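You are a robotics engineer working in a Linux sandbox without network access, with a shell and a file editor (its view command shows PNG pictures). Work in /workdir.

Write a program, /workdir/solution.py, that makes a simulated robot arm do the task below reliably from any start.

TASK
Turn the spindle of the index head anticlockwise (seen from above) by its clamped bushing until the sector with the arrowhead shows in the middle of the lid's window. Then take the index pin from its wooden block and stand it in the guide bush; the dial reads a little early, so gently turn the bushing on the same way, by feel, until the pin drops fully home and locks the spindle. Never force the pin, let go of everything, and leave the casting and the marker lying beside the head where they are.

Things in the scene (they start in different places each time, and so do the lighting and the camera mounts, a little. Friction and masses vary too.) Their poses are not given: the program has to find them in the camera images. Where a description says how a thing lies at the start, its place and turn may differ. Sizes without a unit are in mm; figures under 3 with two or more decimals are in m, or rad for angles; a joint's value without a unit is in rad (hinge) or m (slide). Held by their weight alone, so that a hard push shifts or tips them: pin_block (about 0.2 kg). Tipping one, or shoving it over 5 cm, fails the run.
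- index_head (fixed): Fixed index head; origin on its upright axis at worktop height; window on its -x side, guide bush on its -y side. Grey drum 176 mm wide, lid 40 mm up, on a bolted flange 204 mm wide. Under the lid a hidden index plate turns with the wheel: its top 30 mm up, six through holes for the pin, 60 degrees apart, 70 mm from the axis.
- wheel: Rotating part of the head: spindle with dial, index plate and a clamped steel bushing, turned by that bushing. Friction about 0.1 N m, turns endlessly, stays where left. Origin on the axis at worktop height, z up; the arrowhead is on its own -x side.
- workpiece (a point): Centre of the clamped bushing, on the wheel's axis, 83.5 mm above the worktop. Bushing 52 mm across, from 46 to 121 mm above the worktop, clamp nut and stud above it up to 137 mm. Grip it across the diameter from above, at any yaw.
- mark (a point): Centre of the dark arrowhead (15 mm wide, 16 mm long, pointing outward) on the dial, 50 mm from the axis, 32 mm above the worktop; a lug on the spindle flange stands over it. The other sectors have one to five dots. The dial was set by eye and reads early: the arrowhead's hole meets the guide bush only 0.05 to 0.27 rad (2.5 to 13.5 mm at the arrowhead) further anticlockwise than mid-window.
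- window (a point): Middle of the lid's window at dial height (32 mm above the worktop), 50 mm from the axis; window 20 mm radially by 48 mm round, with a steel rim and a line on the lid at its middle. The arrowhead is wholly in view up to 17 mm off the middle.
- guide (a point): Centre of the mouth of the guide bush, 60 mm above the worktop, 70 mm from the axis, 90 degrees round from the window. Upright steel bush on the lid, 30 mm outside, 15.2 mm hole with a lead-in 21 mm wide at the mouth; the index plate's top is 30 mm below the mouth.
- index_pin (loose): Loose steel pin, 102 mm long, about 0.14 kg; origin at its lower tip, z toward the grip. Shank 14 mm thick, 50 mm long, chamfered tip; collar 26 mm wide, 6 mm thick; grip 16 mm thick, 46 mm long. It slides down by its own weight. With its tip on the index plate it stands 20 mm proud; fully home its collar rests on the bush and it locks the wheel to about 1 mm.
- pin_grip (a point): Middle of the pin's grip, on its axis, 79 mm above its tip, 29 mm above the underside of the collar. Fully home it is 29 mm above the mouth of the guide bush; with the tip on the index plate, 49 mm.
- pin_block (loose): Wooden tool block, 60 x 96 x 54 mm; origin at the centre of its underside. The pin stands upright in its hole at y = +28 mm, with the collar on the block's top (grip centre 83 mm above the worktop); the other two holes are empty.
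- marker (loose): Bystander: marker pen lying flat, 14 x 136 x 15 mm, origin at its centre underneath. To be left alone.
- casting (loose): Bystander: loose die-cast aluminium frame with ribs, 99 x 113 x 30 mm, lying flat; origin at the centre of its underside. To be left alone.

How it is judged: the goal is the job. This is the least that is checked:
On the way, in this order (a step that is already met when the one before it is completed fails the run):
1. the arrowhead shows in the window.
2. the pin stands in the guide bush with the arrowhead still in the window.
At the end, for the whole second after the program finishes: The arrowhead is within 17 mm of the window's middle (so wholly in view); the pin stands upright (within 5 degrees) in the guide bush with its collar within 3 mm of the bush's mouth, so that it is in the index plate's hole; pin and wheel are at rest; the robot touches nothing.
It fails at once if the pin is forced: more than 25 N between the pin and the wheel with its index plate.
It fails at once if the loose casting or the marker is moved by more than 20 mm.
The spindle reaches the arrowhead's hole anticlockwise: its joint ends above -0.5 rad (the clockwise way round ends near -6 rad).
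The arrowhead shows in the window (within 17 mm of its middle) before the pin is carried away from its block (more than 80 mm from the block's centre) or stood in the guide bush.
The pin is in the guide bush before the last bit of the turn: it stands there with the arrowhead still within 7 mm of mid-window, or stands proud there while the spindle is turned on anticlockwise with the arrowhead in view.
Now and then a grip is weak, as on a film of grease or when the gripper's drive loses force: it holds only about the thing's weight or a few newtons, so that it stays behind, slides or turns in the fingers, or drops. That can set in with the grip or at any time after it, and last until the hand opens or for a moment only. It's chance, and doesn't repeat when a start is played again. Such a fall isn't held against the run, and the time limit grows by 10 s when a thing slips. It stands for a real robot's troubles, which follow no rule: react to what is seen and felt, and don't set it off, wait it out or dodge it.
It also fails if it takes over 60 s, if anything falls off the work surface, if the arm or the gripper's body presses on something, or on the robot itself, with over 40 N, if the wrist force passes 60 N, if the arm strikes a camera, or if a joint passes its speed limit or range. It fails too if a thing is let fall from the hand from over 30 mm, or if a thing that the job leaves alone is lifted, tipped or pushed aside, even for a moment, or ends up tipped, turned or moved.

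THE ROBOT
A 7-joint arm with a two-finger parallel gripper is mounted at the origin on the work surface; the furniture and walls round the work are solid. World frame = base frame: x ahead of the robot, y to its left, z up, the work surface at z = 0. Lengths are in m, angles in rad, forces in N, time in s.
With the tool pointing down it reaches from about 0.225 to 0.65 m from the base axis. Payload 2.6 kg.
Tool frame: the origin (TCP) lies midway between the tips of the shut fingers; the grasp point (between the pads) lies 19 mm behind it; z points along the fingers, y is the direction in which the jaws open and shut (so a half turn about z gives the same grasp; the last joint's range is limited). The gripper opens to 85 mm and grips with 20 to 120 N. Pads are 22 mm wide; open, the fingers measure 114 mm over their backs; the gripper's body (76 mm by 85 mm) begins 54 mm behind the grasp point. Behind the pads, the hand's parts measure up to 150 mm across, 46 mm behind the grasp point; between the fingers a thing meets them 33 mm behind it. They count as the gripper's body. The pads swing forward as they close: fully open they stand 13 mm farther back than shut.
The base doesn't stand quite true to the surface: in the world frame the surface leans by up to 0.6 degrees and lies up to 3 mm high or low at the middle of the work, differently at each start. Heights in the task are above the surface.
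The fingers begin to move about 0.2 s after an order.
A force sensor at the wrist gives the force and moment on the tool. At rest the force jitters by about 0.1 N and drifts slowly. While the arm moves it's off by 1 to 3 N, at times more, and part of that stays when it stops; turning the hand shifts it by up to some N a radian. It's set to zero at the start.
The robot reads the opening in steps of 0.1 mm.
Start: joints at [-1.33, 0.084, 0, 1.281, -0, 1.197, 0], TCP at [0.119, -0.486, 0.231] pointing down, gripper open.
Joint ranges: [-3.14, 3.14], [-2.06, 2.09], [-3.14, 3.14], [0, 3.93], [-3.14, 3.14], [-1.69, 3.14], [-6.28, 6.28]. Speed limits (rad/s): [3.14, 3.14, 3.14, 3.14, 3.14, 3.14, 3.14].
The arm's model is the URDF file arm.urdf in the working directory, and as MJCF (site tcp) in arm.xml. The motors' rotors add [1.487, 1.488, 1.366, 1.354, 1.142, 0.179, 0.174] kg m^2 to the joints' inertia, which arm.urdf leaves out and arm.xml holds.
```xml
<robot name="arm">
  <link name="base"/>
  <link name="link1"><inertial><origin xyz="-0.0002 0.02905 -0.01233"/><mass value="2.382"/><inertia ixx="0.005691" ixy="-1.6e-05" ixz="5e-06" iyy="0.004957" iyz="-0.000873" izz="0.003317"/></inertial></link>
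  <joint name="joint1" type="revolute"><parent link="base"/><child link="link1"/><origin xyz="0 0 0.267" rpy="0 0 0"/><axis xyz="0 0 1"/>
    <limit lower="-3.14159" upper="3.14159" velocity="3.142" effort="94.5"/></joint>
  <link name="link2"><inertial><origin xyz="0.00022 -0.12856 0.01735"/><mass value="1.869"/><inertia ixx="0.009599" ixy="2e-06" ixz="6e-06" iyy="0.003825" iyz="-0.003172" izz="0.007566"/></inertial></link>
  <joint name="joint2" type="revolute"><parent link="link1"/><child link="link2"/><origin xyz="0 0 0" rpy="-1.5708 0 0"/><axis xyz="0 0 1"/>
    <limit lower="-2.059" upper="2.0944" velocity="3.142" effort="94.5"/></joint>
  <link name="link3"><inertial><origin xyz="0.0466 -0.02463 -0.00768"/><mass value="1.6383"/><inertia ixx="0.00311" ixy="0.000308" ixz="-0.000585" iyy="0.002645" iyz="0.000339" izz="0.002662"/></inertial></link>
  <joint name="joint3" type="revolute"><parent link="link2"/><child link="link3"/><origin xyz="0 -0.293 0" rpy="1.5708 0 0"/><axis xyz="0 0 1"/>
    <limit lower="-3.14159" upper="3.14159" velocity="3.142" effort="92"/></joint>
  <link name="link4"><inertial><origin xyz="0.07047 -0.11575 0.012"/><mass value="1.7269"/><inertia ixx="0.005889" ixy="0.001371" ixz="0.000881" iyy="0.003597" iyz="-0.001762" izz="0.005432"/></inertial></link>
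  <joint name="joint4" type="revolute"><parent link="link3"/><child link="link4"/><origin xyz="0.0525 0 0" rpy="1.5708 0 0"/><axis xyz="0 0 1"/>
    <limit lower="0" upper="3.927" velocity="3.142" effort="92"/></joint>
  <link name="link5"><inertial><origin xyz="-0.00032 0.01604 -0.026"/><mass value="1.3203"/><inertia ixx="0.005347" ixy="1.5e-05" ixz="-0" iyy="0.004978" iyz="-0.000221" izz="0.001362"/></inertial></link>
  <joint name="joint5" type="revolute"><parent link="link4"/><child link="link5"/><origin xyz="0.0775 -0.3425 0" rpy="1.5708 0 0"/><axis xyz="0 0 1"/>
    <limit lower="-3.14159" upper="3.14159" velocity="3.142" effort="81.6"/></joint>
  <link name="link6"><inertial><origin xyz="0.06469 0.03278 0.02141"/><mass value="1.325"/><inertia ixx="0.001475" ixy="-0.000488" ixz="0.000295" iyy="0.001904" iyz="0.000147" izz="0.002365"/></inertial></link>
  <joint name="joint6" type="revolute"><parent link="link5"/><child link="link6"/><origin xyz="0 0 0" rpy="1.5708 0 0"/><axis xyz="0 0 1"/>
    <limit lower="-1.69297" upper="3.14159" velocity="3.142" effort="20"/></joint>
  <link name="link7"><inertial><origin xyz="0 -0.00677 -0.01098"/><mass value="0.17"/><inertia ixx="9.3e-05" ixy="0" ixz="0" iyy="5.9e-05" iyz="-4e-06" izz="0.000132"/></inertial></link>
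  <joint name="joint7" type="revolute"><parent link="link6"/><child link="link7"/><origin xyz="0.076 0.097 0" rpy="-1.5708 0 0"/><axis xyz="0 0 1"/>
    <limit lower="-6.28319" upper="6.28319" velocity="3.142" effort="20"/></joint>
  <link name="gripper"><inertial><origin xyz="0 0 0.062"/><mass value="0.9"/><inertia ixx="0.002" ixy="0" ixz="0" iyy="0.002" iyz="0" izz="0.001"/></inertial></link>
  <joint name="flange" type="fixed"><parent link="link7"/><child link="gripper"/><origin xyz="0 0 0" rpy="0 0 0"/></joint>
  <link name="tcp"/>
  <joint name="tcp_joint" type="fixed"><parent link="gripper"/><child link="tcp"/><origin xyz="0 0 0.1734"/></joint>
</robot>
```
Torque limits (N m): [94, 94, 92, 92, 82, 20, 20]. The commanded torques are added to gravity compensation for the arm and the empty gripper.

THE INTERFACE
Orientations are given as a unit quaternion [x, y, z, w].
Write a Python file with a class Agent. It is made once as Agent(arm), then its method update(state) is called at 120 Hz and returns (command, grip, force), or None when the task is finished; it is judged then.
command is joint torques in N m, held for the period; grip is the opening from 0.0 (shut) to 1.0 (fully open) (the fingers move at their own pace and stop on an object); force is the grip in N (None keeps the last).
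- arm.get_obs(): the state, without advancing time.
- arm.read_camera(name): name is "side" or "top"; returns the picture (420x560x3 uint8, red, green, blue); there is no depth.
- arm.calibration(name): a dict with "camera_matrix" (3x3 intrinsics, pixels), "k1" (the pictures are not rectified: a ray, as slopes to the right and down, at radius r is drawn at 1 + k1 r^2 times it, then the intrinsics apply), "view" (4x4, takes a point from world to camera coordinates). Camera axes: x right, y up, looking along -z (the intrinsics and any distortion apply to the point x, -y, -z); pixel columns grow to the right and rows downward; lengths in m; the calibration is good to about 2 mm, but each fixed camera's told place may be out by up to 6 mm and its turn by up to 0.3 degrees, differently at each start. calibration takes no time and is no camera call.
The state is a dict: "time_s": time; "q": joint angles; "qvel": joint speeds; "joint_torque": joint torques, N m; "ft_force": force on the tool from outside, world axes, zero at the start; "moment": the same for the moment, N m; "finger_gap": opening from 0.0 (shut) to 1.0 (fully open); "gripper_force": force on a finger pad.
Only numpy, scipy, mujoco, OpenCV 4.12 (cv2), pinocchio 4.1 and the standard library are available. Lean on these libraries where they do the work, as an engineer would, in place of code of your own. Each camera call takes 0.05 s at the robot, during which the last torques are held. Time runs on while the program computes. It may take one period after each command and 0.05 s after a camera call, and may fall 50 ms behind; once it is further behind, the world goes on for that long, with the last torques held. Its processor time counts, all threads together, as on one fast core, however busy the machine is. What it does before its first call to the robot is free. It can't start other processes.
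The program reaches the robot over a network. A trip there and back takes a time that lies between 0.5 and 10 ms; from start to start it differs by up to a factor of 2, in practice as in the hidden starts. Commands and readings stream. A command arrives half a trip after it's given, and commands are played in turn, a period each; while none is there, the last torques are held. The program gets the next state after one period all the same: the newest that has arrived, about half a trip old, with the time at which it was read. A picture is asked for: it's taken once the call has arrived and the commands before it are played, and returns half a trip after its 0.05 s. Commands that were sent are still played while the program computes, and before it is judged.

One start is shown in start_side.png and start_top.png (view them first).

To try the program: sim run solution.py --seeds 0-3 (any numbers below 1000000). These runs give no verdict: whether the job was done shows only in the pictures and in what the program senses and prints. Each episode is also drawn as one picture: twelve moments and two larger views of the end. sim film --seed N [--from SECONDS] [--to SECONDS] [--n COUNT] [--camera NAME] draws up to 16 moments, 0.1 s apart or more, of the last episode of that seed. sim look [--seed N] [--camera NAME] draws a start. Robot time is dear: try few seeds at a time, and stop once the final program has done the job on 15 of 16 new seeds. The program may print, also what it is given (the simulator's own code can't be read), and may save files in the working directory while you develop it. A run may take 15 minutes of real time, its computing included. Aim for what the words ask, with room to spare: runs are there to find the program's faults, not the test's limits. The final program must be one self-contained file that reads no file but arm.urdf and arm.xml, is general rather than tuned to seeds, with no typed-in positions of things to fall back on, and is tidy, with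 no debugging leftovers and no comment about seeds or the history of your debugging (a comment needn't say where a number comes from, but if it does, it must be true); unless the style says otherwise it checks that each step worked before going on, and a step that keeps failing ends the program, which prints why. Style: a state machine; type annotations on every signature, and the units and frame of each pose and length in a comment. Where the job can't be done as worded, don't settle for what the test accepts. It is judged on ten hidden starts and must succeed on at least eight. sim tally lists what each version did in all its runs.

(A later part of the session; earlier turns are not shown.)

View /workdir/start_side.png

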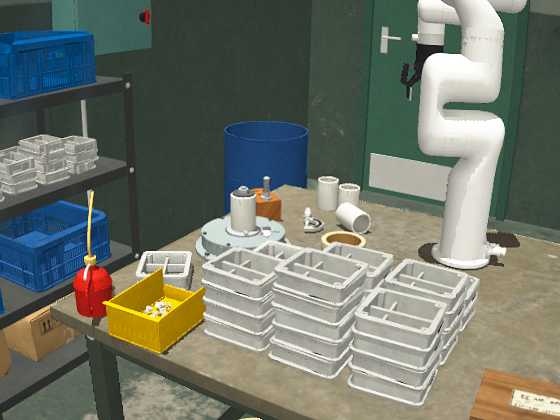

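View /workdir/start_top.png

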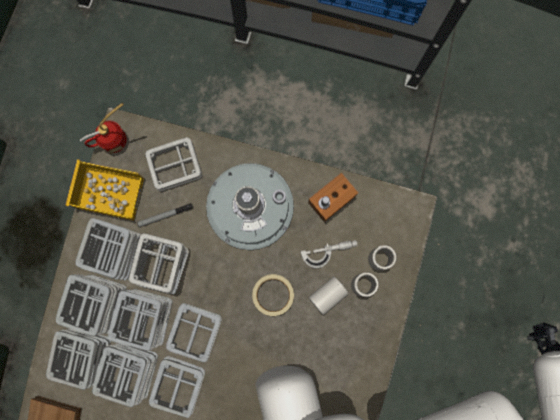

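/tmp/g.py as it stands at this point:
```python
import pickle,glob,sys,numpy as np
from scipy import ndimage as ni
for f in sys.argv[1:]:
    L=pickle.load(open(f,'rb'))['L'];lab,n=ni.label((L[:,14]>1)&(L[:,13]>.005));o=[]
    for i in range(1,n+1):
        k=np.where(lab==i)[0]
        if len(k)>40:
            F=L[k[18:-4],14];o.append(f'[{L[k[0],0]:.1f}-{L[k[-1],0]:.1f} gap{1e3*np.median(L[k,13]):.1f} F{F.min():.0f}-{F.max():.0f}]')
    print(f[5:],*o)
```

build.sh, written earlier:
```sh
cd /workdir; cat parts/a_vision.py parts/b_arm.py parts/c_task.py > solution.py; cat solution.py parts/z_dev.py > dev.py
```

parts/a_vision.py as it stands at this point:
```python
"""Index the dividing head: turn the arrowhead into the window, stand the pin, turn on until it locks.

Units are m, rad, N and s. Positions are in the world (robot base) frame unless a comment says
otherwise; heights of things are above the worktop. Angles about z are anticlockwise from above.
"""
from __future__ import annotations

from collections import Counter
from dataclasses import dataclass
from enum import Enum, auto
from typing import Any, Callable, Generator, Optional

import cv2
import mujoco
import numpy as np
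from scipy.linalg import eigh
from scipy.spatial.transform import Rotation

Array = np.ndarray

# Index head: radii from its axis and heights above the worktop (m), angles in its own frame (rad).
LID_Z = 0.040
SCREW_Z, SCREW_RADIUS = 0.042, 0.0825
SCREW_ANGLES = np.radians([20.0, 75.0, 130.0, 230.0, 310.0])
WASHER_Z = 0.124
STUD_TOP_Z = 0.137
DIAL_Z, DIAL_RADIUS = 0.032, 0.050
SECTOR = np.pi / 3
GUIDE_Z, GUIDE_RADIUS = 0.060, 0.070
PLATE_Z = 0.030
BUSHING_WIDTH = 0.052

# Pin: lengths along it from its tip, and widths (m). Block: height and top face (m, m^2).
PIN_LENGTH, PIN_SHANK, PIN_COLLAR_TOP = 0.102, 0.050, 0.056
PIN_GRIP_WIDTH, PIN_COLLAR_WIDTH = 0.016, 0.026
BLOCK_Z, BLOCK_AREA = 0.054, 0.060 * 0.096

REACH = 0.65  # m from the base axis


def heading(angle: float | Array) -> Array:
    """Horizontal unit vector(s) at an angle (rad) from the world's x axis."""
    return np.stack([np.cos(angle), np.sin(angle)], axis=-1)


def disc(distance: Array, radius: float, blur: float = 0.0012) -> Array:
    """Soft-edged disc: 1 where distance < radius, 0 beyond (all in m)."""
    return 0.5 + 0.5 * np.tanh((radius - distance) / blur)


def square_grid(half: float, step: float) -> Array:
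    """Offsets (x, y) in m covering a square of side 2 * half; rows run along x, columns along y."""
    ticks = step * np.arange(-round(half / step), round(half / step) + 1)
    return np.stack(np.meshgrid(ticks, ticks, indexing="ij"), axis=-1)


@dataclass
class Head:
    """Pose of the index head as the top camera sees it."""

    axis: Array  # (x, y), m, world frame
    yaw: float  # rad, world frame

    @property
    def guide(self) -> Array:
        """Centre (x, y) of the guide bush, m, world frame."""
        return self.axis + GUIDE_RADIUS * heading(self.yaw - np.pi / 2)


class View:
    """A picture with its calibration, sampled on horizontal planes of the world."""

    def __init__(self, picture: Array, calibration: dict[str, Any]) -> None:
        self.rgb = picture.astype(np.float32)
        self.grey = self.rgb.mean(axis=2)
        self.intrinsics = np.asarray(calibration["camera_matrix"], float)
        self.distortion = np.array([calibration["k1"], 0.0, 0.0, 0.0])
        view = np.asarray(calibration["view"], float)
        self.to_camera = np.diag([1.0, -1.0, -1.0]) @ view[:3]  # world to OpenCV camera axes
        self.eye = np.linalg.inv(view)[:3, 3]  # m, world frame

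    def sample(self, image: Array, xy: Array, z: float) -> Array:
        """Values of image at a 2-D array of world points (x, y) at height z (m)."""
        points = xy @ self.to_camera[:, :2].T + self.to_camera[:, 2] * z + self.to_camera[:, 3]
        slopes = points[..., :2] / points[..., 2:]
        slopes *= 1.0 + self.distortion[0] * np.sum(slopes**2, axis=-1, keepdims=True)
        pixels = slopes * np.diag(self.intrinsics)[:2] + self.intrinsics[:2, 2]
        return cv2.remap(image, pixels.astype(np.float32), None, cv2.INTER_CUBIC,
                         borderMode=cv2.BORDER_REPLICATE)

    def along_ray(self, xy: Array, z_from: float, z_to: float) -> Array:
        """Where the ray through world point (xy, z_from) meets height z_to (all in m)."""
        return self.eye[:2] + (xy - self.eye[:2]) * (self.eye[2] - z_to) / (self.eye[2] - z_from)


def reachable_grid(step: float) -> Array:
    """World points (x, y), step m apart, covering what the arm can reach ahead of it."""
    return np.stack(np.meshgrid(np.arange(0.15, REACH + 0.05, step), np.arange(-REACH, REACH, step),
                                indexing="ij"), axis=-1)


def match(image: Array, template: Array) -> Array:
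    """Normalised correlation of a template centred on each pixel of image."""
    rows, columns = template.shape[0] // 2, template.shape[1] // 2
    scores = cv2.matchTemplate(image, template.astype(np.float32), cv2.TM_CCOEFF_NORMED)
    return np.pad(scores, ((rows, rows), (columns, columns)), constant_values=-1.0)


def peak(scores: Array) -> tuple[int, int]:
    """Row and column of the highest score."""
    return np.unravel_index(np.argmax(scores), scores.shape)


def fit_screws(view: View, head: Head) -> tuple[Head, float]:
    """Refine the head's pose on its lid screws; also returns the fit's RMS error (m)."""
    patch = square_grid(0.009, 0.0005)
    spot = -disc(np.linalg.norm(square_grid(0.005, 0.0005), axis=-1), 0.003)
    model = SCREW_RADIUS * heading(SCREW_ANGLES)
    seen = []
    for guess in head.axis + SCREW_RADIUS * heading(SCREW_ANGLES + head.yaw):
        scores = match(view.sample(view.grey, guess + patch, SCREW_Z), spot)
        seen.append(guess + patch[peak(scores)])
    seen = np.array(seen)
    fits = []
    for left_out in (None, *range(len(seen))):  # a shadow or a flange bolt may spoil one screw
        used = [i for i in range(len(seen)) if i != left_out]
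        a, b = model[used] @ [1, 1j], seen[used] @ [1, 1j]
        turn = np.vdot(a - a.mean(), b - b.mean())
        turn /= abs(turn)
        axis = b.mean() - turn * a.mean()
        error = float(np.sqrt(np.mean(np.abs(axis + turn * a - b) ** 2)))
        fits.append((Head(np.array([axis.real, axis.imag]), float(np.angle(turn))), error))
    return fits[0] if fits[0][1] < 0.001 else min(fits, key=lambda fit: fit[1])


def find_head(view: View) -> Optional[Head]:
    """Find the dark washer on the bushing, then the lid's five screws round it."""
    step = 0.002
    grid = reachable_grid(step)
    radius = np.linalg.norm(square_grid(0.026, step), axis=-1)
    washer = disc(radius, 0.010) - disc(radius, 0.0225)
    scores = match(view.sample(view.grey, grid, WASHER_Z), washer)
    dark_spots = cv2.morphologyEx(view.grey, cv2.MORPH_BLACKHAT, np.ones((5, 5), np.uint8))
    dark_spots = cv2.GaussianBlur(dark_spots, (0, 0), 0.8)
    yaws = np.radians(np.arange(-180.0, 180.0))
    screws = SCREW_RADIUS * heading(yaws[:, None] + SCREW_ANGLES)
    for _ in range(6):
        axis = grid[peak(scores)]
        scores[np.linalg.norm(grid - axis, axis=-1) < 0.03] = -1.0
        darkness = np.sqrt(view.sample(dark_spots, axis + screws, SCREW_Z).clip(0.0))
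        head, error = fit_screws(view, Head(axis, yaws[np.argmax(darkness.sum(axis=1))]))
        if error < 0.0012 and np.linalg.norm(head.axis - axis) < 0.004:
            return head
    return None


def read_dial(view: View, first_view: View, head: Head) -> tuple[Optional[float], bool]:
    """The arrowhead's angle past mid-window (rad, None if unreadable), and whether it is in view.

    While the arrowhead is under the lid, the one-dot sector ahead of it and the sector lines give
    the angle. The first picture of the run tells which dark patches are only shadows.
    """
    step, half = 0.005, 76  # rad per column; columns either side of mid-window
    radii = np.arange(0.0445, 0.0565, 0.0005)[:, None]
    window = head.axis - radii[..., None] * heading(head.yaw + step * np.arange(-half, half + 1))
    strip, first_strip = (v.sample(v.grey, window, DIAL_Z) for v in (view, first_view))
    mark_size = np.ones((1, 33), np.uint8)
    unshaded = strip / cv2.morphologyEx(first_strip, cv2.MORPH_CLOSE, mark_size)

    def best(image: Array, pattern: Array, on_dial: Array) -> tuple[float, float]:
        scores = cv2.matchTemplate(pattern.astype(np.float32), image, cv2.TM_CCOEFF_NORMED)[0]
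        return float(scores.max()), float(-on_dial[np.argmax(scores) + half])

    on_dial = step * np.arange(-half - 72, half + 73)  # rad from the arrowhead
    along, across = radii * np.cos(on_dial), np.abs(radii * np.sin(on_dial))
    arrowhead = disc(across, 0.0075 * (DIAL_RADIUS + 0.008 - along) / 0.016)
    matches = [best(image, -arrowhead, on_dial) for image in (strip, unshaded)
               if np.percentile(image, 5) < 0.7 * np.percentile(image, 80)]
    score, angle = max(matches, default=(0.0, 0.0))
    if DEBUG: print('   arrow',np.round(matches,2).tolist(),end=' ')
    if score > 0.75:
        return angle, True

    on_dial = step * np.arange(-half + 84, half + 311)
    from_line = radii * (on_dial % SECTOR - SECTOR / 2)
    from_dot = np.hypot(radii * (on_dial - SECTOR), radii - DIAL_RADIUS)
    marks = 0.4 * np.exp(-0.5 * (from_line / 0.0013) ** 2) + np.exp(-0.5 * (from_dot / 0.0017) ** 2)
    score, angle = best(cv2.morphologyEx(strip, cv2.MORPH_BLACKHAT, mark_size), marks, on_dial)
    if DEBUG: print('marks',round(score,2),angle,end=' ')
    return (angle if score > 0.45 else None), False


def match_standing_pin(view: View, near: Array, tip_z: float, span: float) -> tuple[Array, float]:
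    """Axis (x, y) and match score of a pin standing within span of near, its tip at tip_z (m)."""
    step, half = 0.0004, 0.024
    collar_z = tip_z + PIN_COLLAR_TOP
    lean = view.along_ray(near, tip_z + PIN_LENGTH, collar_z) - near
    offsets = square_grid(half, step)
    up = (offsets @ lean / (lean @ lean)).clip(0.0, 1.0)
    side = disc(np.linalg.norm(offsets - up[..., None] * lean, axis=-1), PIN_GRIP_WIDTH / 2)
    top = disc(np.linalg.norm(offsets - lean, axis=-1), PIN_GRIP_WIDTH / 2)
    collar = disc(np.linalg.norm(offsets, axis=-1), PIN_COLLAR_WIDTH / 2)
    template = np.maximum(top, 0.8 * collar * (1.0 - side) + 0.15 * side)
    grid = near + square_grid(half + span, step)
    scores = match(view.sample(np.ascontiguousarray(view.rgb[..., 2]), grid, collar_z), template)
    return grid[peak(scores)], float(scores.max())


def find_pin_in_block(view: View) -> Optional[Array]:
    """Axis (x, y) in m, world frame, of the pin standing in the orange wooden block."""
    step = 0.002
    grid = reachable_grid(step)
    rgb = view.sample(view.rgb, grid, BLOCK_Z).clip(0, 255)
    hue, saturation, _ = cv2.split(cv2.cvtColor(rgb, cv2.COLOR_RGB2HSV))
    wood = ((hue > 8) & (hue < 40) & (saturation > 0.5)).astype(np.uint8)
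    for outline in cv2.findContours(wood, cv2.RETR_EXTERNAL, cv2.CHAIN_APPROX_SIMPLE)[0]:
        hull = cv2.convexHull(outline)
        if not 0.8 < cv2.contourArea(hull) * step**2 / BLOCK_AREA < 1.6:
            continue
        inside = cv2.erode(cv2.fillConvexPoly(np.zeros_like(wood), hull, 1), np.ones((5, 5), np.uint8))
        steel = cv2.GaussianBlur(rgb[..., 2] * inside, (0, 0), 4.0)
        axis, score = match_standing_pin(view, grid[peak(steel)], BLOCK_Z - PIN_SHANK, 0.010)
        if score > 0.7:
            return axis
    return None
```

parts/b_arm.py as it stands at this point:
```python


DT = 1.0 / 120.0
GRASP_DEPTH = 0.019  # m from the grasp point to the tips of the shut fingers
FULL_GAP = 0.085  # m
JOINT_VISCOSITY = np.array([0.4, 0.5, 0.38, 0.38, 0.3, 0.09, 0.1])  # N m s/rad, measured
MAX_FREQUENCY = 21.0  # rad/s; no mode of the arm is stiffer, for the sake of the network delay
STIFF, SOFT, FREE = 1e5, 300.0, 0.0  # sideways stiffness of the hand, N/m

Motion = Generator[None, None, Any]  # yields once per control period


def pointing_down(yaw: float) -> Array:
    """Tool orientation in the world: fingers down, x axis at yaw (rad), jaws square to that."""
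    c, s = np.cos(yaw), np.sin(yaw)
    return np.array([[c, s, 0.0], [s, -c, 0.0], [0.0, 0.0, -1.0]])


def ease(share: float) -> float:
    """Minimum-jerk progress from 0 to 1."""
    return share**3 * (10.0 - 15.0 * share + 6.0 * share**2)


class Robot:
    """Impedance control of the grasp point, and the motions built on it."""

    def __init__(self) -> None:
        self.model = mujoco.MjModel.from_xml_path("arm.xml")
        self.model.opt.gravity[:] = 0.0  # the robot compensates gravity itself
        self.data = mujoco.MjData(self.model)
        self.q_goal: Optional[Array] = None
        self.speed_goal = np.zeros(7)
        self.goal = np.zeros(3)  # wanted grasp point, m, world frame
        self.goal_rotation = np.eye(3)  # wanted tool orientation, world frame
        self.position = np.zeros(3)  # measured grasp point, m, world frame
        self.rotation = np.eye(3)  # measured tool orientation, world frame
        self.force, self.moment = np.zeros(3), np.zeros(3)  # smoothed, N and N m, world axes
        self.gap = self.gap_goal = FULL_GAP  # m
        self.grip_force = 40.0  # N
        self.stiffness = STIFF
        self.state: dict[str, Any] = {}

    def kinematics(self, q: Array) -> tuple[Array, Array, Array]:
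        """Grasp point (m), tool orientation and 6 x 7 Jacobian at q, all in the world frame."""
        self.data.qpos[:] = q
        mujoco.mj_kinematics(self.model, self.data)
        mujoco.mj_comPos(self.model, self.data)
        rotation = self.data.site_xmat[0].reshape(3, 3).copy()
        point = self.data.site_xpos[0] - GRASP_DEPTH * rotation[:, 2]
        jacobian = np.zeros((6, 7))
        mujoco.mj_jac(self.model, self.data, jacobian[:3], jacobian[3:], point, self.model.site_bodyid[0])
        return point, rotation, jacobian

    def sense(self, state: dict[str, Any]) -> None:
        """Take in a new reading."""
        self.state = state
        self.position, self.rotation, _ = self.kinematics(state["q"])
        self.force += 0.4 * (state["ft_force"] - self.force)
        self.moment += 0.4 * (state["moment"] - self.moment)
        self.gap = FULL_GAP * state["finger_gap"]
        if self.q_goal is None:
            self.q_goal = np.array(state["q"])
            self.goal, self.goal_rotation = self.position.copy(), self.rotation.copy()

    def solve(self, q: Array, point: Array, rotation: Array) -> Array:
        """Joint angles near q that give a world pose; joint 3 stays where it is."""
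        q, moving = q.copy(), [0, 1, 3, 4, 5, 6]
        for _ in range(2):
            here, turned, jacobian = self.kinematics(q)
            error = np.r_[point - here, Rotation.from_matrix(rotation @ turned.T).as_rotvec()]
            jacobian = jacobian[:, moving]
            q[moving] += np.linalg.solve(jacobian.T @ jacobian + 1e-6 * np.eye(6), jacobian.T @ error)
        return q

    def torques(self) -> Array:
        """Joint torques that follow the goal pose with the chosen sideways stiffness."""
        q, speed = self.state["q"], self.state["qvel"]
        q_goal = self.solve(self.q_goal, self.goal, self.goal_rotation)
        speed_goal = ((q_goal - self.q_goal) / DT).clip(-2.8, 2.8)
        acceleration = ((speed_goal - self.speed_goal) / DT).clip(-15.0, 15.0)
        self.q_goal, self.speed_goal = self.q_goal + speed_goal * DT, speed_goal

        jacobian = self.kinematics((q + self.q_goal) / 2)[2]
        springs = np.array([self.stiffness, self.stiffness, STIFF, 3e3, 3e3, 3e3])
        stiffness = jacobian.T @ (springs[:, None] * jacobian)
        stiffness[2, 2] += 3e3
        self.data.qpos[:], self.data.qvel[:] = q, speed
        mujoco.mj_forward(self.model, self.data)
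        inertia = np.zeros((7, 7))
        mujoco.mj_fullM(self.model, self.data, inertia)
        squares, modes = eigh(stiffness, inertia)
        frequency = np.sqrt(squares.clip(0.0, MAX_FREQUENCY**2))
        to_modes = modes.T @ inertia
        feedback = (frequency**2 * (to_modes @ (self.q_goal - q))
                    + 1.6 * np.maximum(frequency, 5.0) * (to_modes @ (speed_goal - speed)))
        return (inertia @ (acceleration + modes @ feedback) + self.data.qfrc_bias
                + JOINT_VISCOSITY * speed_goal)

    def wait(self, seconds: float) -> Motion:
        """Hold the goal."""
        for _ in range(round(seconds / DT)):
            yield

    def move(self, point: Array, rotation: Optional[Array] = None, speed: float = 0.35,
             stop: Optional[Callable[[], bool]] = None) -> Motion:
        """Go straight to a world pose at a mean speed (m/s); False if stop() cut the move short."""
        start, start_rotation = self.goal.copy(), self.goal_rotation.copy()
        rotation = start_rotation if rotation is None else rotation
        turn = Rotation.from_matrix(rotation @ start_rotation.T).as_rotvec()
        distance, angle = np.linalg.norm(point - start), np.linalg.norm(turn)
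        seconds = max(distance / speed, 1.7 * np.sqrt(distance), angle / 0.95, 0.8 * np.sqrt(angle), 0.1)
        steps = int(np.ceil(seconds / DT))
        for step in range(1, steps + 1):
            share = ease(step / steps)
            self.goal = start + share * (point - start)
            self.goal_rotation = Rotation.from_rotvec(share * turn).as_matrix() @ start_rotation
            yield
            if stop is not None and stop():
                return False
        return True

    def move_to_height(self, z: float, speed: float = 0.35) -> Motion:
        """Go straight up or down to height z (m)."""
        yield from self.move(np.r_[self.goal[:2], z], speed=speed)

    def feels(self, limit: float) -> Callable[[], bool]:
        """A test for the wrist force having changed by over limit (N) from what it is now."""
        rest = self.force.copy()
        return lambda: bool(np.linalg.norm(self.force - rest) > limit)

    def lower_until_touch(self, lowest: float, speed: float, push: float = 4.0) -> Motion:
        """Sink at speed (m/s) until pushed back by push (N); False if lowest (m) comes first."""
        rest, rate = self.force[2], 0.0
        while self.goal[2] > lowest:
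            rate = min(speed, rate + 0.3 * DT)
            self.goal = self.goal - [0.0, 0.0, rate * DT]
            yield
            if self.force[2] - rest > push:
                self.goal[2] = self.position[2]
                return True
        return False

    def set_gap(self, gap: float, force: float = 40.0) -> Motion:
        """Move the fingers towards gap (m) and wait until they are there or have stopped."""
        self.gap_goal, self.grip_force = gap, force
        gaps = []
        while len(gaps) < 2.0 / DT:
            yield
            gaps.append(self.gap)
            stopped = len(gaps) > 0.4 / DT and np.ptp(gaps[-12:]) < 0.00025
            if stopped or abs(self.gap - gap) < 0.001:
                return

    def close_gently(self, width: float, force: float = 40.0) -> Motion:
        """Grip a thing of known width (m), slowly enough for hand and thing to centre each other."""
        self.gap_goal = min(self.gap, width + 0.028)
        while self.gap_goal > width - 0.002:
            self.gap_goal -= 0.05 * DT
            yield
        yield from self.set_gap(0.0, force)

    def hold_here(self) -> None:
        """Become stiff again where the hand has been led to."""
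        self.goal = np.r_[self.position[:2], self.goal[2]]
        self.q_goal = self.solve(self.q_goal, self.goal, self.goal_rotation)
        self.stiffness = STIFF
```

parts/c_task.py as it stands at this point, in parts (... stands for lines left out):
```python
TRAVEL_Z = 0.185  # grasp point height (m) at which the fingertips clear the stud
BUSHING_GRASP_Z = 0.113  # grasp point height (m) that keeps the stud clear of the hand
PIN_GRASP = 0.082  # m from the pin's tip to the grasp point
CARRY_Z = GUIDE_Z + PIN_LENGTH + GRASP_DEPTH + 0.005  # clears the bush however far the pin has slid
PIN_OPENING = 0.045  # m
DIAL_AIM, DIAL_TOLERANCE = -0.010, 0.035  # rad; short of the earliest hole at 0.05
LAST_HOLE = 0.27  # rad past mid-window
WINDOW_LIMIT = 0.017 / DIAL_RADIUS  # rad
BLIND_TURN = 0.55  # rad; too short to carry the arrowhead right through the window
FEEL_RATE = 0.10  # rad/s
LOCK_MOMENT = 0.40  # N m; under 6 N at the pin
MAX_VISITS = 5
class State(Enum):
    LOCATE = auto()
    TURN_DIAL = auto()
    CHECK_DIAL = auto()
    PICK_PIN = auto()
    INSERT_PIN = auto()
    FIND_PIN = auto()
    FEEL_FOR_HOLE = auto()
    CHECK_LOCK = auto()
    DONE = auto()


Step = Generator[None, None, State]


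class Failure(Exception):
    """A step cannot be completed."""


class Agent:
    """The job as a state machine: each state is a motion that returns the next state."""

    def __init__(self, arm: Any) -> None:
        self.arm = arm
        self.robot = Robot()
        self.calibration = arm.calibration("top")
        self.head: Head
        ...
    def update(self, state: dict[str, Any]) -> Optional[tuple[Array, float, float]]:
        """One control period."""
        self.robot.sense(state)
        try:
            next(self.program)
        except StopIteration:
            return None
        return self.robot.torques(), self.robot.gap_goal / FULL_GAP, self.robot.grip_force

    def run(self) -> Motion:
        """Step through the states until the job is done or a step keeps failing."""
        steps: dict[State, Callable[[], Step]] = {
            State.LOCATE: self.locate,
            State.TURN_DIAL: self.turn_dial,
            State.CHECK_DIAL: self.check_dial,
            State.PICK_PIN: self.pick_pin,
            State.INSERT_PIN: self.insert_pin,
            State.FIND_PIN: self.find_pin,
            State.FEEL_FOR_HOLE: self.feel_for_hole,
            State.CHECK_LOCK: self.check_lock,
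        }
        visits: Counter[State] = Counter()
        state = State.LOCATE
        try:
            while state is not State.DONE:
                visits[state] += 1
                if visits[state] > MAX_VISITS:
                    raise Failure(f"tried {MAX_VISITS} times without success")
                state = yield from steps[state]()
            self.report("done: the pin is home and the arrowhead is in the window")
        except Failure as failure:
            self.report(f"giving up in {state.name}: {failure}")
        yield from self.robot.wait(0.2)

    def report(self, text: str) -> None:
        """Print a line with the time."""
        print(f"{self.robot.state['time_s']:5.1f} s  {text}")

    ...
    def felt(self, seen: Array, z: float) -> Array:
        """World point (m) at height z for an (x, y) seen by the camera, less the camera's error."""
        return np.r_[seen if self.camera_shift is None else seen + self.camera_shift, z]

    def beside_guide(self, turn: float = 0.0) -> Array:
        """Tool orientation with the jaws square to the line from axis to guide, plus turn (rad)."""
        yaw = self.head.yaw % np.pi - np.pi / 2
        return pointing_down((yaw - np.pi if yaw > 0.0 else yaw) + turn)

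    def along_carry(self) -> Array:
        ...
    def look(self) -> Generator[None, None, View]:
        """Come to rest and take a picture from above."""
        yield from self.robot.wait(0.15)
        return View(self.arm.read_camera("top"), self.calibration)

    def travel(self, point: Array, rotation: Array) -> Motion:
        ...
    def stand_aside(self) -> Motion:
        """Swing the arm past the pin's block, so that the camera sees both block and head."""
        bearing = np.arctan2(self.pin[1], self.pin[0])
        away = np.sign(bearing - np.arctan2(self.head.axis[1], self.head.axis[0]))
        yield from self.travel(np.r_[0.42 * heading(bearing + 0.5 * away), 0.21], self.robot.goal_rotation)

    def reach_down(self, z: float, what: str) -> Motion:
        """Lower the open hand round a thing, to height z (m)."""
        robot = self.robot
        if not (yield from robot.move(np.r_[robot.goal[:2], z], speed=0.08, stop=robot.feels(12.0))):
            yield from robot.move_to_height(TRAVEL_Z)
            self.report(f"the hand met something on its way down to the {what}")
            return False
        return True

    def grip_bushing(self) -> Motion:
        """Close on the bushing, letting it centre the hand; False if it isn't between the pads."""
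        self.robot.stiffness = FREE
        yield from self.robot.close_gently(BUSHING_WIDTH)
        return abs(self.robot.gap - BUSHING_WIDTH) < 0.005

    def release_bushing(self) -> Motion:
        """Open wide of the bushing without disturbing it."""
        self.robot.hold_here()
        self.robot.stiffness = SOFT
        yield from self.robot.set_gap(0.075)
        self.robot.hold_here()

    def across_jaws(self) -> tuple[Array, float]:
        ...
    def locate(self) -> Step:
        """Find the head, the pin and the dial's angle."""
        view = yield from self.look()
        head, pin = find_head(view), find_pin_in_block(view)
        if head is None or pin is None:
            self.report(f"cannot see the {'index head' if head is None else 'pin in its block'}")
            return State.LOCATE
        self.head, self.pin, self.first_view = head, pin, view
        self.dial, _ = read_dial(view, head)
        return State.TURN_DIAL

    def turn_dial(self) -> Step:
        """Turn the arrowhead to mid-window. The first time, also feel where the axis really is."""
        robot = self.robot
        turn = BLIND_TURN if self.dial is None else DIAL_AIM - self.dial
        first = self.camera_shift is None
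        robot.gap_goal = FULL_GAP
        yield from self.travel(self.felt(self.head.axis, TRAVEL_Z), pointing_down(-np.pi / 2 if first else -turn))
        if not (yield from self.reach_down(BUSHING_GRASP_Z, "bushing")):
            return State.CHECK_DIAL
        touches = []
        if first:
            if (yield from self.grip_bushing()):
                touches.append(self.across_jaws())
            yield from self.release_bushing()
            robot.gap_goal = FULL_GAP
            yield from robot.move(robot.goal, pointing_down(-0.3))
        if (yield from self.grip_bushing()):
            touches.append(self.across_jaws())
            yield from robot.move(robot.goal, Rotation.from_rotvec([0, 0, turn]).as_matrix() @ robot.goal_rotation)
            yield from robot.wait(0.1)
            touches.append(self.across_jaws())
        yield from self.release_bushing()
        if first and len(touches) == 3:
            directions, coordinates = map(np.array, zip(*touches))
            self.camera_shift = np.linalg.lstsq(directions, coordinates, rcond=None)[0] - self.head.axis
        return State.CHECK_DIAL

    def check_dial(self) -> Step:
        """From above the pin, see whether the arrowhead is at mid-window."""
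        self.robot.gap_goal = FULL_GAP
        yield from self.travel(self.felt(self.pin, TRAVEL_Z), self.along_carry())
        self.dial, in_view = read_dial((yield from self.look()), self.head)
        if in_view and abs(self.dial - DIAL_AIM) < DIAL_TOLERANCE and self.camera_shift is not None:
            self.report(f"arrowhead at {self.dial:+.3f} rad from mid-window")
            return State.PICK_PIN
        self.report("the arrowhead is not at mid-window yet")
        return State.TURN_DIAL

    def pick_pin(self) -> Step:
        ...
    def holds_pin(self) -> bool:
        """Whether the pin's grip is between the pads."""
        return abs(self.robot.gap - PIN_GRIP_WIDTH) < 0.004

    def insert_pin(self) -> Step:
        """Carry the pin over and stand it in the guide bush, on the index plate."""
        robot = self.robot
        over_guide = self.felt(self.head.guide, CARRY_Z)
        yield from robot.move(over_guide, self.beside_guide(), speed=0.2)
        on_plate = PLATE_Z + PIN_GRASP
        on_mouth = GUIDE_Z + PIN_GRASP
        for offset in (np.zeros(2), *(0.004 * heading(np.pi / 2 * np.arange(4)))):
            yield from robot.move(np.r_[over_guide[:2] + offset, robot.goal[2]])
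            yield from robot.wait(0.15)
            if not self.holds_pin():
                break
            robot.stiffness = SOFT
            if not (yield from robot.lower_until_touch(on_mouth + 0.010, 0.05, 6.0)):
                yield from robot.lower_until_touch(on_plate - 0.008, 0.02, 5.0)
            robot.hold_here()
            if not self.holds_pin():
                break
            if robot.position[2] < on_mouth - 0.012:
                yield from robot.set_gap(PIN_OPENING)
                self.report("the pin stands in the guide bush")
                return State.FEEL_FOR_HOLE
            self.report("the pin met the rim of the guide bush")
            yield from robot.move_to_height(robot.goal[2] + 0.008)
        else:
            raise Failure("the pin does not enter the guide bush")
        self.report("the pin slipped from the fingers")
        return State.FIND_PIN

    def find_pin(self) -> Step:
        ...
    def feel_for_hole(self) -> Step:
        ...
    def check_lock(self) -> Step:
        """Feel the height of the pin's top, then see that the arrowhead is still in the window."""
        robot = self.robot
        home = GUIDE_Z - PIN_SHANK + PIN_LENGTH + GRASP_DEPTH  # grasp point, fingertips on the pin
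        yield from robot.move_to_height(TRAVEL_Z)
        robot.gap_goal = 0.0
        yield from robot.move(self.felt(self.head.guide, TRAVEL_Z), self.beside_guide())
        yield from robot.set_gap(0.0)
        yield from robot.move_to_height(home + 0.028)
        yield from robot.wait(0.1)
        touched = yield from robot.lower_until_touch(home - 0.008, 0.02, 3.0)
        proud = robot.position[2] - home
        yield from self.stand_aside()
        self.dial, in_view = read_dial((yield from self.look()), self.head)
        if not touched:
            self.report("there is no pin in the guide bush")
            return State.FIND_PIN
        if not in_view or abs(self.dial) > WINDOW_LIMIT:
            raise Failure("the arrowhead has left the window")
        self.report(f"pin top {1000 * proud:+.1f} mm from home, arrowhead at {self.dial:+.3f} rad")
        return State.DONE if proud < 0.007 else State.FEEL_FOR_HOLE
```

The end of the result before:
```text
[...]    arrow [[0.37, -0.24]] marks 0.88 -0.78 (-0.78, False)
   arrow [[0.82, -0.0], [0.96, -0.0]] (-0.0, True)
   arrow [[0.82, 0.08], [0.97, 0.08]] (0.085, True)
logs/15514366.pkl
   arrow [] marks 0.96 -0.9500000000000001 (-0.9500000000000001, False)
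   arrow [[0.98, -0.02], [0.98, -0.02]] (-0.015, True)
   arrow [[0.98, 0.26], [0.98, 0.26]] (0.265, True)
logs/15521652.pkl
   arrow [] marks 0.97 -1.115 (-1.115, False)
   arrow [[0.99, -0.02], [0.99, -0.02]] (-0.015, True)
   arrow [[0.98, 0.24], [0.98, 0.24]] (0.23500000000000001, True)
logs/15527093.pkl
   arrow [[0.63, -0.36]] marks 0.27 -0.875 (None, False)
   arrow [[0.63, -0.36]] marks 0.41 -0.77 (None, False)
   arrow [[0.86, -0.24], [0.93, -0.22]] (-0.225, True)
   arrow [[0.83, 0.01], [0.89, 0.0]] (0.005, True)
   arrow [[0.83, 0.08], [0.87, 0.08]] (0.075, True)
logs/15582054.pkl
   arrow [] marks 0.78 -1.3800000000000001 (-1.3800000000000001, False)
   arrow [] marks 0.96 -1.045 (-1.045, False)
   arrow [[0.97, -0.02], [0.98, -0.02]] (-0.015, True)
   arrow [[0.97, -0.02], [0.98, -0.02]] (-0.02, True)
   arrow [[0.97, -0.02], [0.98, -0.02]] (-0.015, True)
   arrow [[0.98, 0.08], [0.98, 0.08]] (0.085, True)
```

```bash
cd /workdir; python - <<'E'
p='parts/a_vision.py';s=open(p).read()
s=''.join(l for l in s.splitlines(True) if 'DEBUG' not in l)
s=s.replace('''self.distortion = np.array([calibration["k1"], 0.0, 0.0, 0.0])''','''self.k1 = float(calibration["k1"])''').replace("self.distortion[0]","self.k1")
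s=s.replace("STUD_TOP_Z = 0.137\n","")
open(p,'w').write(s)
p='parts/b_arm.py';s=open(p).read()
s=s.replace('''        seconds = max(distance / speed, 1.7 * np.sqrt(distance), angle / 0.95, 0.8 * np.sqrt(angle), 0.1)
''','''        wrist_turn = abs(turn[2] - (bearing(point) - bearing(start)))
        seconds = max(distance / speed, 1.7 * np.sqrt(distance), 0.8 * np.sqrt(angle), wrist_turn, 0.1)
''')
s=s.replace('''def ease(''','''def bearing(point: Array) -> float:
    """Direction (rad) of a world point from the robot's base."""
    return float(np.arctan2(point[1], point[0]))


def ease(''')
s=s.replace('''    def hold_here(self)''','''    def grip_is_weak(self) -> bool:
        """Whether the pads press with much less than the force asked for."""
        return self.state["gripper_force"] < 0.6 * self.grip_force

    def hold_here(self)''')
open(p,'w').write(s)
E
cat > parts/c_task.py <<'E'


# Heights of the grasp point above the worktop (m).
TRAVEL_Z = 0.185  # the fingertips clear the stud on the bushing
BUSHING_GRASP_Z = 0.113  # the stud stays clear of the hand
PIN_GRASP = 0.082  # above the pin's tip
PIN_IN_BLOCK_Z = BLOCK_Z - PIN_SHANK + PIN_GRASP
PIN_ON_PLATE_Z = PLATE_Z + PIN_GRASP
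PIN_ON_RIM_Z = GUIDE_Z + PIN_GRASP
CARRY_Z = GUIDE_Z + PIN_LENGTH + GRASP_DEPTH + 0.005  # clears the bush however far the pin has slid
PIN_HOME_TOUCH_Z = GUIDE_Z - PIN_SHANK + PIN_LENGTH + GRASP_DEPTH  # shut fingertips on the pin's top

PIN_OPENING = 0.045  # m between the pads
# Places to try the pin, (x, y) from the guide bush in the tool frame (m); it can swing along x.
GUIDE_SEARCH = 0.004 * np.array([(0, 0), (1, 0), (-1, 0), (0, 1), (0, -1), (2, 0), (-2, 0)])

# Angles of the arrowhead past mid-window (rad).
DIAL_AIM, DIAL_TOLERANCE = -0.010, 0.035  # short of the earliest hole, at 0.05
PAST_LAST_HOLE = 0.31
WINDOW_LIMIT = 0.017 / DIAL_RADIUS

BLIND_TURN = 0.52  # rad; too short to carry a hidden arrowhead right through the window
FEEL_RATE = 0.10  # rad/s
LOCK_MOMENT = 0.40  # N m; under 6 N at the pin
MAX_VISITS = 6


class State(Enum):
    LOCATE = auto()
    TURN_DIAL = auto()
    CHECK_DIAL = auto()
    PICK_PIN = auto()
    INSERT_PIN = auto()
    FIND_PIN = auto()
    FEEL_FOR_HOLE = auto()
    CHECK_LOCK = auto()
    DONE = auto()


Step = Generator[None, None, State]


class Failure(Exception):
    """A step cannot be completed."""


class Agent:
    """The job as a state machine: each state is a motion that returns the next state."""

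    def __init__(self, arm: Any) -> None:
        self.arm = arm
        self.robot = Robot()
        self.calibration = arm.calibration("top")
        self.head: Head
        self.first_view: View
        self.pin: Array  # (x, y) of the pin in its block as the camera sees it, m, world frame
        self.camera_shift: Optional[Array] = None  # (x, y) from seen to felt positions, m, world frame
        self.dial: Optional[float] = None  # arrowhead past mid-window, rad
        self.program = self.run()

    def update(self, state: dict[str, Any]) -> Optional[tuple[Array, float, float]]:
        """One control period."""
        self.robot.sense(state)
        try:
            next(self.program)
        except StopIteration:
            return None
        return self.robot.torques(), self.robot.gap_goal / FULL_GAP, self.robot.grip_force

    def run(self) -> Motion:
        """Step through the states until the job is done or a step keeps failing."""
        steps: dict[State, Callable[[], Step]] = {
            State.LOCATE: self.locate,
            State.TURN_DIAL: self.turn_dial,
            State.CHECK_DIAL: self.check_dial,
            State.PICK_PIN: self.pick_pin,
            State.INSERT_PIN: self.insert_pin,
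            State.FIND_PIN: self.find_pin,
            State.FEEL_FOR_HOLE: self.feel_for_hole,
            State.CHECK_LOCK: self.check_lock,
        }
        visits: Counter[State] = Counter()
        state = State.LOCATE
        try:
            while state is not State.DONE:
                visits[state] += 1
                if visits[state] > MAX_VISITS:
                    raise Failure(f"tried {MAX_VISITS} times without success")
                state = yield from steps[state]()
            self.report("done: the pin is home and the arrowhead is in the window")
        except Failure as failure:
            self.report(f"giving up in {state.name}: {failure}")
        yield from self.robot.wait(0.2)

    def report(self, text: str) -> None:
        """Print a line with the time."""
        print(f"{self.robot.state['time_s']:5.1f} s  {text}")

    # Helpers

    def felt(self, seen: Array, z: float) -> Array:
        """World point (m) at height z for an (x, y) seen by the camera, less the camera's error."""
        return np.r_[seen if self.camera_shift is None else seen + self.camera_shift, z]

    def beside_guide(self, turn: float = 0.0) -> Array:
        """Tool orientation with the jaws square to the line from axis to guide, plus turn (rad)."""
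        return pointing_down((self.head.yaw + np.pi / 2) % np.pi - np.pi + turn)

    def look(self) -> Generator[None, None, View]:
        """Come to rest and take a picture from above."""
        yield from self.robot.wait(0.15)
        return View(self.arm.read_camera("top"), self.calibration)

    def look_at_dial(self) -> Generator[None, None, bool]:
        """Read the dial's angle; True if the arrowhead itself is in view."""
        self.dial, in_view = read_dial((yield from self.look()), self.first_view, self.head)
        return in_view

    def travel(self, point: Array, rotation: Array) -> Motion:
        """Rise clear of everything, then cross to a world pose (m)."""
        if self.robot.goal[2] < TRAVEL_Z - 0.002:
            yield from self.robot.move_to_height(TRAVEL_Z)
        yield from self.robot.move(point, rotation)

    def stand_aside(self) -> Motion:
        """Swing the arm past the pin's block, so that the camera sees both block and head."""
        swing = 0.5 * np.sign(bearing(self.pin) - bearing(self.head.axis))
        point = np.linalg.norm(self.pin) * heading(bearing(self.pin) + swing)
        yield from self.travel(np.r_[point, TRAVEL_Z + 0.03], self.beside_guide(swing))

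    def reach_down(self, z: float) -> Motion:
        """Lower the hand to height z (m); if it meets something, go back up and return False."""
        robot = self.robot
        if (yield from robot.move(np.r_[robot.goal[:2], z], speed=0.08, stop=robot.feels(12.0))):
            return True
        self.report("the hand met something on its way down")
        yield from robot.move_to_height(TRAVEL_Z)
        return False

    def grip_bushing(self) -> Motion:
        """Close on the bushing, letting it centre the hand; False if it isn't between the pads."""
        self.robot.stiffness = FREE
        yield from self.robot.close_gently(BUSHING_WIDTH)
        return abs(self.robot.gap - BUSHING_WIDTH) < 0.005

    def release_bushing(self) -> Motion:
        """Open wide of the bushing without disturbing it."""
        self.robot.hold_here(SOFT)
        yield from self.robot.set_gap(0.075)
        self.robot.hold_here(STIFF)
        self.robot.gap_goal = FULL_GAP

    def across_jaws(self) -> tuple[Array, float]:
        """Horizontal jaw direction, and the hand's coordinate (m) along it, in the world frame."""
        direction = self.robot.rotation[:2, 1]
        return direction, float(direction @ self.robot.position[:2])

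    def holds_pin(self) -> bool:
        """Whether the pin's grip is between the pads."""
        return abs(self.robot.gap - PIN_GRIP_WIDTH) < 0.004

    def pin_is_in_bore(self) -> Motion:
        """Ease the held pin up and lean on it both ways: in the bore it has next to no play."""
        robot = self.robot
        robot.hold_here(SOFT)
        centre, reached = robot.goal + [0.0, 0.0, 0.002], []
        for lean in (0.005, -0.005):
            yield from robot.move(centre + lean * robot.goal_rotation[:, 1], speed=0.03)
            yield from robot.wait(0.15)
            reached.append(robot.position[:2])
        yield from robot.move(centre, speed=0.03)
        return np.linalg.norm(reached[0] - reached[1]) < 0.004

    # States

    def locate(self) -> Step:
        """Find the head, the pin and the dial's angle."""
        view = yield from self.look()
        head, pin = find_head(view), find_pin_in_block(view)
        if head is None or pin is None:
            self.report(f"cannot see the {'index head' if head is None else 'pin in its block'}")
            return State.LOCATE
        self.head, self.pin, self.first_view = head, pin, view
        self.dial, _ = read_dial(view, view, head)
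        return State.TURN_DIAL

    def turn_dial(self) -> Step:
        """Turn the arrowhead to mid-window.

        The first time, gripping the bushing from two sides also tells where the axis really is,
        and so by how much the camera is out.
        """
        robot = self.robot
        turn = BLIND_TURN if self.dial is None else DIAL_AIM - self.dial
        first = self.camera_shift is None
        start = self.beside_guide(-turn)
        robot.gap_goal = FULL_GAP
        yield from self.travel(self.felt(self.head.axis, TRAVEL_Z),
                               self.beside_guide(np.pi / 2 - turn) if first else start)
        if not (yield from self.reach_down(BUSHING_GRASP_Z)):
            return State.CHECK_DIAL
        touches = []
        if first:
            if (yield from self.grip_bushing()):
                touches.append(self.across_jaws())
            yield from self.release_bushing()
            yield from robot.move(robot.goal, start)
        if (yield from self.grip_bushing()):
            touches.append(self.across_jaws())
            yield from robot.move(robot.goal, self.beside_guide())
            yield from robot.wait(0.1)
            touches.append(self.across_jaws())
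        yield from self.release_bushing()
        if len(touches) == 3:
            directions, coordinates = map(np.array, zip(*touches))
            self.camera_shift = np.linalg.lstsq(directions, coordinates, rcond=None)[0] - self.head.axis
        return State.CHECK_DIAL

    def check_dial(self) -> Step:
        """From above the pin, see whether the arrowhead is at mid-window."""
        yield from self.travel(self.felt(self.pin, TRAVEL_Z), self.beside_guide())
        in_view = yield from self.look_at_dial()
        if in_view and abs(self.dial - DIAL_AIM) < DIAL_TOLERANCE and self.camera_shift is not None:
            self.report(f"arrowhead at {self.dial:+.3f} rad from mid-window")
            return State.PICK_PIN
        self.report("the arrowhead is not at mid-window yet")
        return State.TURN_DIAL

    def pick_pin(self) -> Step:
        """Draw the pin from its block; if the grip gives way, put it back."""
        robot = self.robot
        robot.gap_goal = PIN_OPENING
        yield from self.travel(self.felt(self.pin, TRAVEL_Z), self.beside_guide())
        if not (yield from self.reach_down(PIN_IN_BLOCK_Z)):
            return State.FIND_PIN
        yield from robot.close_gently(PIN_GRIP_WIDTH, 60.0)
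        robot.hold_here(SOFT)
        lifted = yield from robot.move(np.r_[robot.goal[:2], CARRY_Z], speed=0.09, stop=robot.grip_is_weak)
        if lifted and self.holds_pin():
            robot.hold_here(STIFF)
            return State.INSERT_PIN
        self.report("the grip on the pin gave way over the block")
        if self.holds_pin():
            yield from robot.lower_until_touch(PIN_IN_BLOCK_Z, 0.04, 6.0)
        yield from robot.set_gap(PIN_OPENING)
        robot.hold_here(STIFF)
        return State.FIND_PIN

    def insert_pin(self) -> Step:
        """Carry the pin over and stand it in the guide bush, on the index plate."""
        robot = self.robot
        for offset in GUIDE_SEARCH:
            place = self.head.guide + self.beside_guide()[:2, :2] @ offset
            yield from robot.move(self.felt(place, robot.goal[2]), speed=0.25)
            robot.stiffness = SOFT
            if self.holds_pin():
                yield from robot.lower_until_touch(PIN_ON_PLATE_Z - 0.008, 0.02, 5.0,
                                                   fast_above=PIN_ON_RIM_Z + 0.015)
            in_bore = self.holds_pin() and (yield from self.pin_is_in_bore())
            if not self.holds_pin():
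                self.report("the pin slipped from the fingers")
                robot.hold_here(STIFF)
                return State.FIND_PIN
            if in_bore:
                yield from robot.set_gap(PIN_OPENING)
                robot.hold_here(STIFF)
                self.report("the pin stands in the guide bush")
                return State.FEEL_FOR_HOLE
            self.report("the pin missed the bore of the guide bush")
            yield from robot.move_to_height(max(robot.goal[2], PIN_ON_RIM_Z) + 0.008)
            robot.hold_here(STIFF)
        raise Failure("the pin does not enter the guide bush")

    def find_pin(self) -> Step:
        """See whether a pin that is not in the hand is back in its block; else feel in the guide."""
        self.robot.gap_goal = PIN_OPENING
        yield from self.stand_aside()
        pin = find_pin_in_block((yield from self.look()))
        if pin is None:
            return State.CHECK_LOCK
        self.pin = pin
        return State.PICK_PIN

    def feel_for_hole(self) -> Step:
        """Turn on slowly until the pin drops and stops the spindle; turn back if the hole was missed."""
        robot = self.robot
        sweep = (PAST_LAST_HOLE if self.dial < PAST_LAST_HOLE - 0.02 else DIAL_AIM) - self.dial
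        way = np.sign(sweep)
        yield from robot.move_to_height(TRAVEL_Z)
        robot.gap_goal = FULL_GAP
        yield from robot.move(self.felt(self.head.axis, TRAVEL_Z), self.beside_guide(-sweep / 2))
        yield from robot.set_gap(FULL_GAP)
        unloaded = robot.moment[2]

        def resistance() -> float:
            """Moment (N m) with which the spindle opposes the sweep."""
            return way * (unloaded - robot.moment[2])

        if not (yield from self.reach_down(BUSHING_GRASP_Z)):
            return State.CHECK_LOCK
        if (yield from self.grip_bushing()):
            turned = 0.0
            while turned < abs(sweep) and resistance() < LOCK_MOMENT:
                turned += FEEL_RATE * DT
                robot.goal_rotation = self.beside_guide(way * turned - sweep / 2)
                yield
            locked = resistance() >= LOCK_MOMENT
            self.report(f"the spindle {'stopped' if locked else 'still turns'} after {way * turned:+.3f} rad")
            eased = turned - 0.02
            while locked and resistance() > 0.0 and turned > eased:  # take the side load off the pin
                turned -= 0.5 * FEEL_RATE * DT
                robot.goal_rotation = self.beside_guide(way * turned - sweep / 2)
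                yield
        yield from self.release_bushing()
        return State.CHECK_LOCK

    def check_lock(self) -> Step:
        """Feel the height of the pin's top, then see that the arrowhead is still in the window."""
        robot = self.robot
        yield from robot.move_to_height(TRAVEL_Z)
        robot.gap_goal = 0.0
        yield from robot.move(self.felt(self.head.guide, TRAVEL_Z), self.beside_guide())
        yield from robot.set_gap(0.0)
        touched = yield from robot.lower_until_touch(PIN_HOME_TOUCH_Z - 0.008, 0.02, 4.0,
                                                     fast_above=PIN_HOME_TOUCH_Z + 0.028)
        proud = robot.position[2] - PIN_HOME_TOUCH_Z
        yield from self.stand_aside()
        if not touched:
            raise Failure("the pin is neither in its block nor in the guide bush")
        if not (yield from self.look_at_dial()) or abs(self.dial) > WINDOW_LIMIT:
            raise Failure("the arrowhead is not seen in the window")
        self.report(f"pin top {1000 * proud:+.1f} mm from home, arrowhead at {self.dial:+.3f} rad")
        return State.DONE if proud < 0.007 else State.FEEL_FOR_HOLE
E
python - <<'E'
p='/workdir/parts/b_arm.py';s=open(p).read()
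a=s.index('    def lower_until_touch');b=s.index('    def set_gap')
s=s[:a]+'''    def lower_until_touch(self, lowest: float, speed: float, push: float, fast_above: float = np.inf) -> Motion:
        """Sink at speed (m/s) until pushed back by push (N); False if height lowest (m) comes first.

        Above the height fast_above (m), where no contact is expected, it sinks faster.
        """
        rest, rate = self.force[2], 0.0
        while self.goal[2] > lowest:
            wanted = 2.5 * speed if self.goal[2] > fast_above else speed
            rate += np.clip(wanted - rate, -0.3 * DT, 0.3 * DT)
            self.goal = self.goal - [0.0, 0.0, rate * DT]
            yield
            if self.force[2] - rest > push:
                self.goal[2] = self.position[2]
                return True
        return False

'''+s[b:]
s=s.replace('''def hold_here(self) -> None:
        """Become stiff again where the hand has been led to."""''','''def hold_here(self, stiffness: float) -> None:
        """Stay where the hand has been led to, with a new sideways stiffness (N/m)."""''').replace('''self.goal_rotation)
        self.stiffness = STIFF''','''self.goal_rotation)
        self.stiffness = stiffness''')
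open(p,'w').write(s)
E
sh build.sh; mkdir -p old; mv logs/* old/; sim run dev.py --seeds 20-27 | grep -v drawn; python /tmp/g.py logs/*
```

```text
seed 20: ran (31.07 s)
  peaks (forces smoothed over 0.04 s; joint_speed as a share of its limit): {'wrist_N': 8.74, 'joint_speed': 0.6}
  printed:
      9.8 s  arrowhead at -0.025 rad from mid-window
     18.2 s  the pin stands in the guide bush
       guide err mm [-0.4 -1.3  1.2] shift [0.8 5.6]
     24.3 s  the spindle stopped after +0.320 rad
     29.5 s  pin top +1.1 mm from home, arrowhead at +0.280 rad
     29.5 s  done: the pin is home and the arrowhead is in the window
       log /workdir/logs/15863991.pkl
seed 21: ran (38.14 s)
  peaks (forces smoothed over 0.04 s; joint_speed as a share of its limit): {'wrist_N': 16.56, 'joint_speed': 0.6}
  printed:
      9.9 s  arrowhead at -0.015 rad from mid-window
     13.3 s  the grip on the pin gave way over the block
     27.3 s  the pin stands in the guide bush
       guide err mm [-1.2 -1.6  1. ] shift [-4.7 -6.1]
     31.1 s  the spindle stopped after +0.094 rad
     36.6 s  pin top +1.7 mm from home, arrowhead at +0.070 rad
     36.6 s  done: the pin is home and the arrowhead is in the window
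       log /workdir/logs/15875597.pkl
seed 22: ran (33.81 s)
  peaks (forces smoothed over 0.04 s; joint_speed as a share of its limit): {'wrist_N': 8.36, 'joint_speed': 0.6}
  printed:
      9.7 s  arrowhead at -0.015 rad from mid-window
     12.1 s  the grip on the pin gave way over the block
     23.2 s  the pin stands in the guide bush
       guide err mm [-0.7  0.5  1.6] shift [1.7 2.6]
     27.0 s  the spindle stopped after +0.086 rad
     32.3 s  pin top -1.3 mm from home, arrowhead at +0.070 rad
     32.3 s  done: the pin is home and the arrowhead is in the window
       log /workdir/logs/15871471.pkl
seed 23: ran (33.48 s, 0.05 s of it while the program computed)
  peaks (forces smoothed over 0.04 s; joint_speed as a share of its limit): {'wrist_N': 8.76, 'joint_speed': 0.6}
  printed:
      9.3 s  the arrowhead is not at mid-window yet
     14.6 s  arrowhead at -0.010 rad from mid-window
     22.9 s  the pin stands in the guide bush
       guide err mm [0.1 0.4 1.4] shift [-1.7  4.7]
     26.9 s  the spindle stopped after +0.108 rad
     31.9 s  pin top +2.9 mm from home, arrowhead at +0.085 rad
     31.9 s  done: the pin is home and the arrowhead is in the window
       log /workdir/logs/15865518.pkl
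seed 24: ran (34.96 s)
  peaks (forces smoothed over 0.04 s; joint_speed as a share of its limit): {'wrist_N': 16.93, 'joint_speed': 0.6}
  printed:
      9.8 s  arrowhead at -0.000 rad from mid-window
     12.8 s  the grip on the pin gave way over the block
     23.6 s  the pin stands in the guide bush
       guide err mm [-0.2 -0.   3.3] shift [ 5.4 -9. ]
     28.2 s  the spindle stopped after +0.176 rad
     33.4 s  pin top +0.8 mm from home, arrowhead at +0.165 rad
     33.4 s  done: the pin is home and the arrowhead is in the window
       log /workdir/logs/15915719.pkl
seed 25: ran (30.76 s)
  peaks (forces smoothed over 0.04 s; joint_speed as a share of its limit): {'wrist_N': 11.89, 'joint_speed': 0.65}
  printed:
     10.3 s  arrowhead at -0.020 rad from mid-window
     18.6 s  the pin stands in the guide bush
       guide err mm [-0.9  1.   1.9] shift [7.3 1.9]
     24.0 s  the spindle stopped after +0.261 rad
     29.2 s  pin top +0.1 mm from home, arrowhead at +0.255 rad
     29.2 s  done: the pin is home and the arrowhead is in the window
       log /workdir/logs/15911488.pkl
seed 26: ran (30.18 s)
  peaks (forces smoothed over 0.04 s; joint_speed as a share of its limit): {'wrist_N': 11.45, 'joint_speed': 0.62}
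  printed:
      9.7 s  arrowhead at -0.010 rad from mid-window
     18.3 s  the pin stands in the guide bush
       guide err mm [-0.4  0.8  1.3] shift [ 6.2 -3.3]
     23.1 s  the spindle stopped after +0.188 rad
     28.6 s  pin top -2.4 mm from home, arrowhead at +0.160 rad
     28.6 s  done: the pin is home and the arrowhead is in the window
       log /workdir/logs/15912850.pkl
seed 27: ran (28.73 s)
  peaks (forces smoothed over 0.04 s; joint_speed as a share of its limit): {'wrist_N': 8.07, 'joint_speed': 0.59}
  printed:
      9.5 s  arrowhead at -0.010 rad from mid-window
     17.8 s  the pin stands in the guide bush
       guide err mm [-0.5 -0.9  2.9] shift [-3.8  1. ]
     22.1 s  the spindle stopped after +0.143 rad
     27.2 s  pin top +2.4 mm from home, arrowhead at +0.125 rad
     27.2 s  done: the pin is home and the arrowhead is in the window
       log /workdir/logs/15917819.pkl
8 run
15863991.pkl [3.5-4.1 gap51.1 F6-44] [6.6-8.2 gap51.1 F43-43] [12.0-18.0 gap14.5 F58-60] [20.9-24.6 gap51.0 F43-43]
15865518.pkl [3.8-4.3 gap51.1 F43-43] [6.7-7.8 gap51.0 F42-43] [11.9-13.1 gap51.2 F44-44] [16.8-22.8 gap14.5 F58-59] [25.6-27.2 gap50.9 F43-43]
15871471.pkl [3.5-4.1 gap51.0 F42-44] [6.6-8.2 gap51.1 F44-44] [11.9-12.4 gap14.9 F21-58] [17.0-23.1 gap14.5 F58-59] [25.9-27.3 gap50.7 F43-43]
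15875597.pkl [3.5-4.3 gap51.1 F3-43] [6.7-8.2 gap51.1 F43-44] [12.1-15.9 gap14.5 F10-65] [20.6-27.1 gap14.5 F58-59] [29.9-31.4 gap50.9 F43-44]
15911488.pkl [3.5-4.3 gap51.0 F2-43] [6.8-8.8 gap51.1 F43-44] [12.4-18.4 gap14.5 F58-60] [21.2-24.3 gap50.9 F43-44]
15912850.pkl [3.8-4.3 gap51.0 F43-43] [6.5-8.0 gap51.0 F2-43] [11.8-18.1 gap14.5 F58-60] [21.0-23.4 gap50.7 F43-44]
15915719.pkl [3.7-4.2 gap51.0 F43-43] [6.3-8.2 gap51.1 F2-43] [11.9-13.0 gap14.5 F18-58] [17.4-23.4 gap14.5 F58-59] [26.2-28.5 gap50.9 F43-43]
15917819.pkl [3.7-4.2 gap51.1 F42-43] [6.7-7.9 gap51.2 F43-43] [11.6-17.6 gap14.5 F58-59] [20.4-22.4 gap51.0 F43-43]
```

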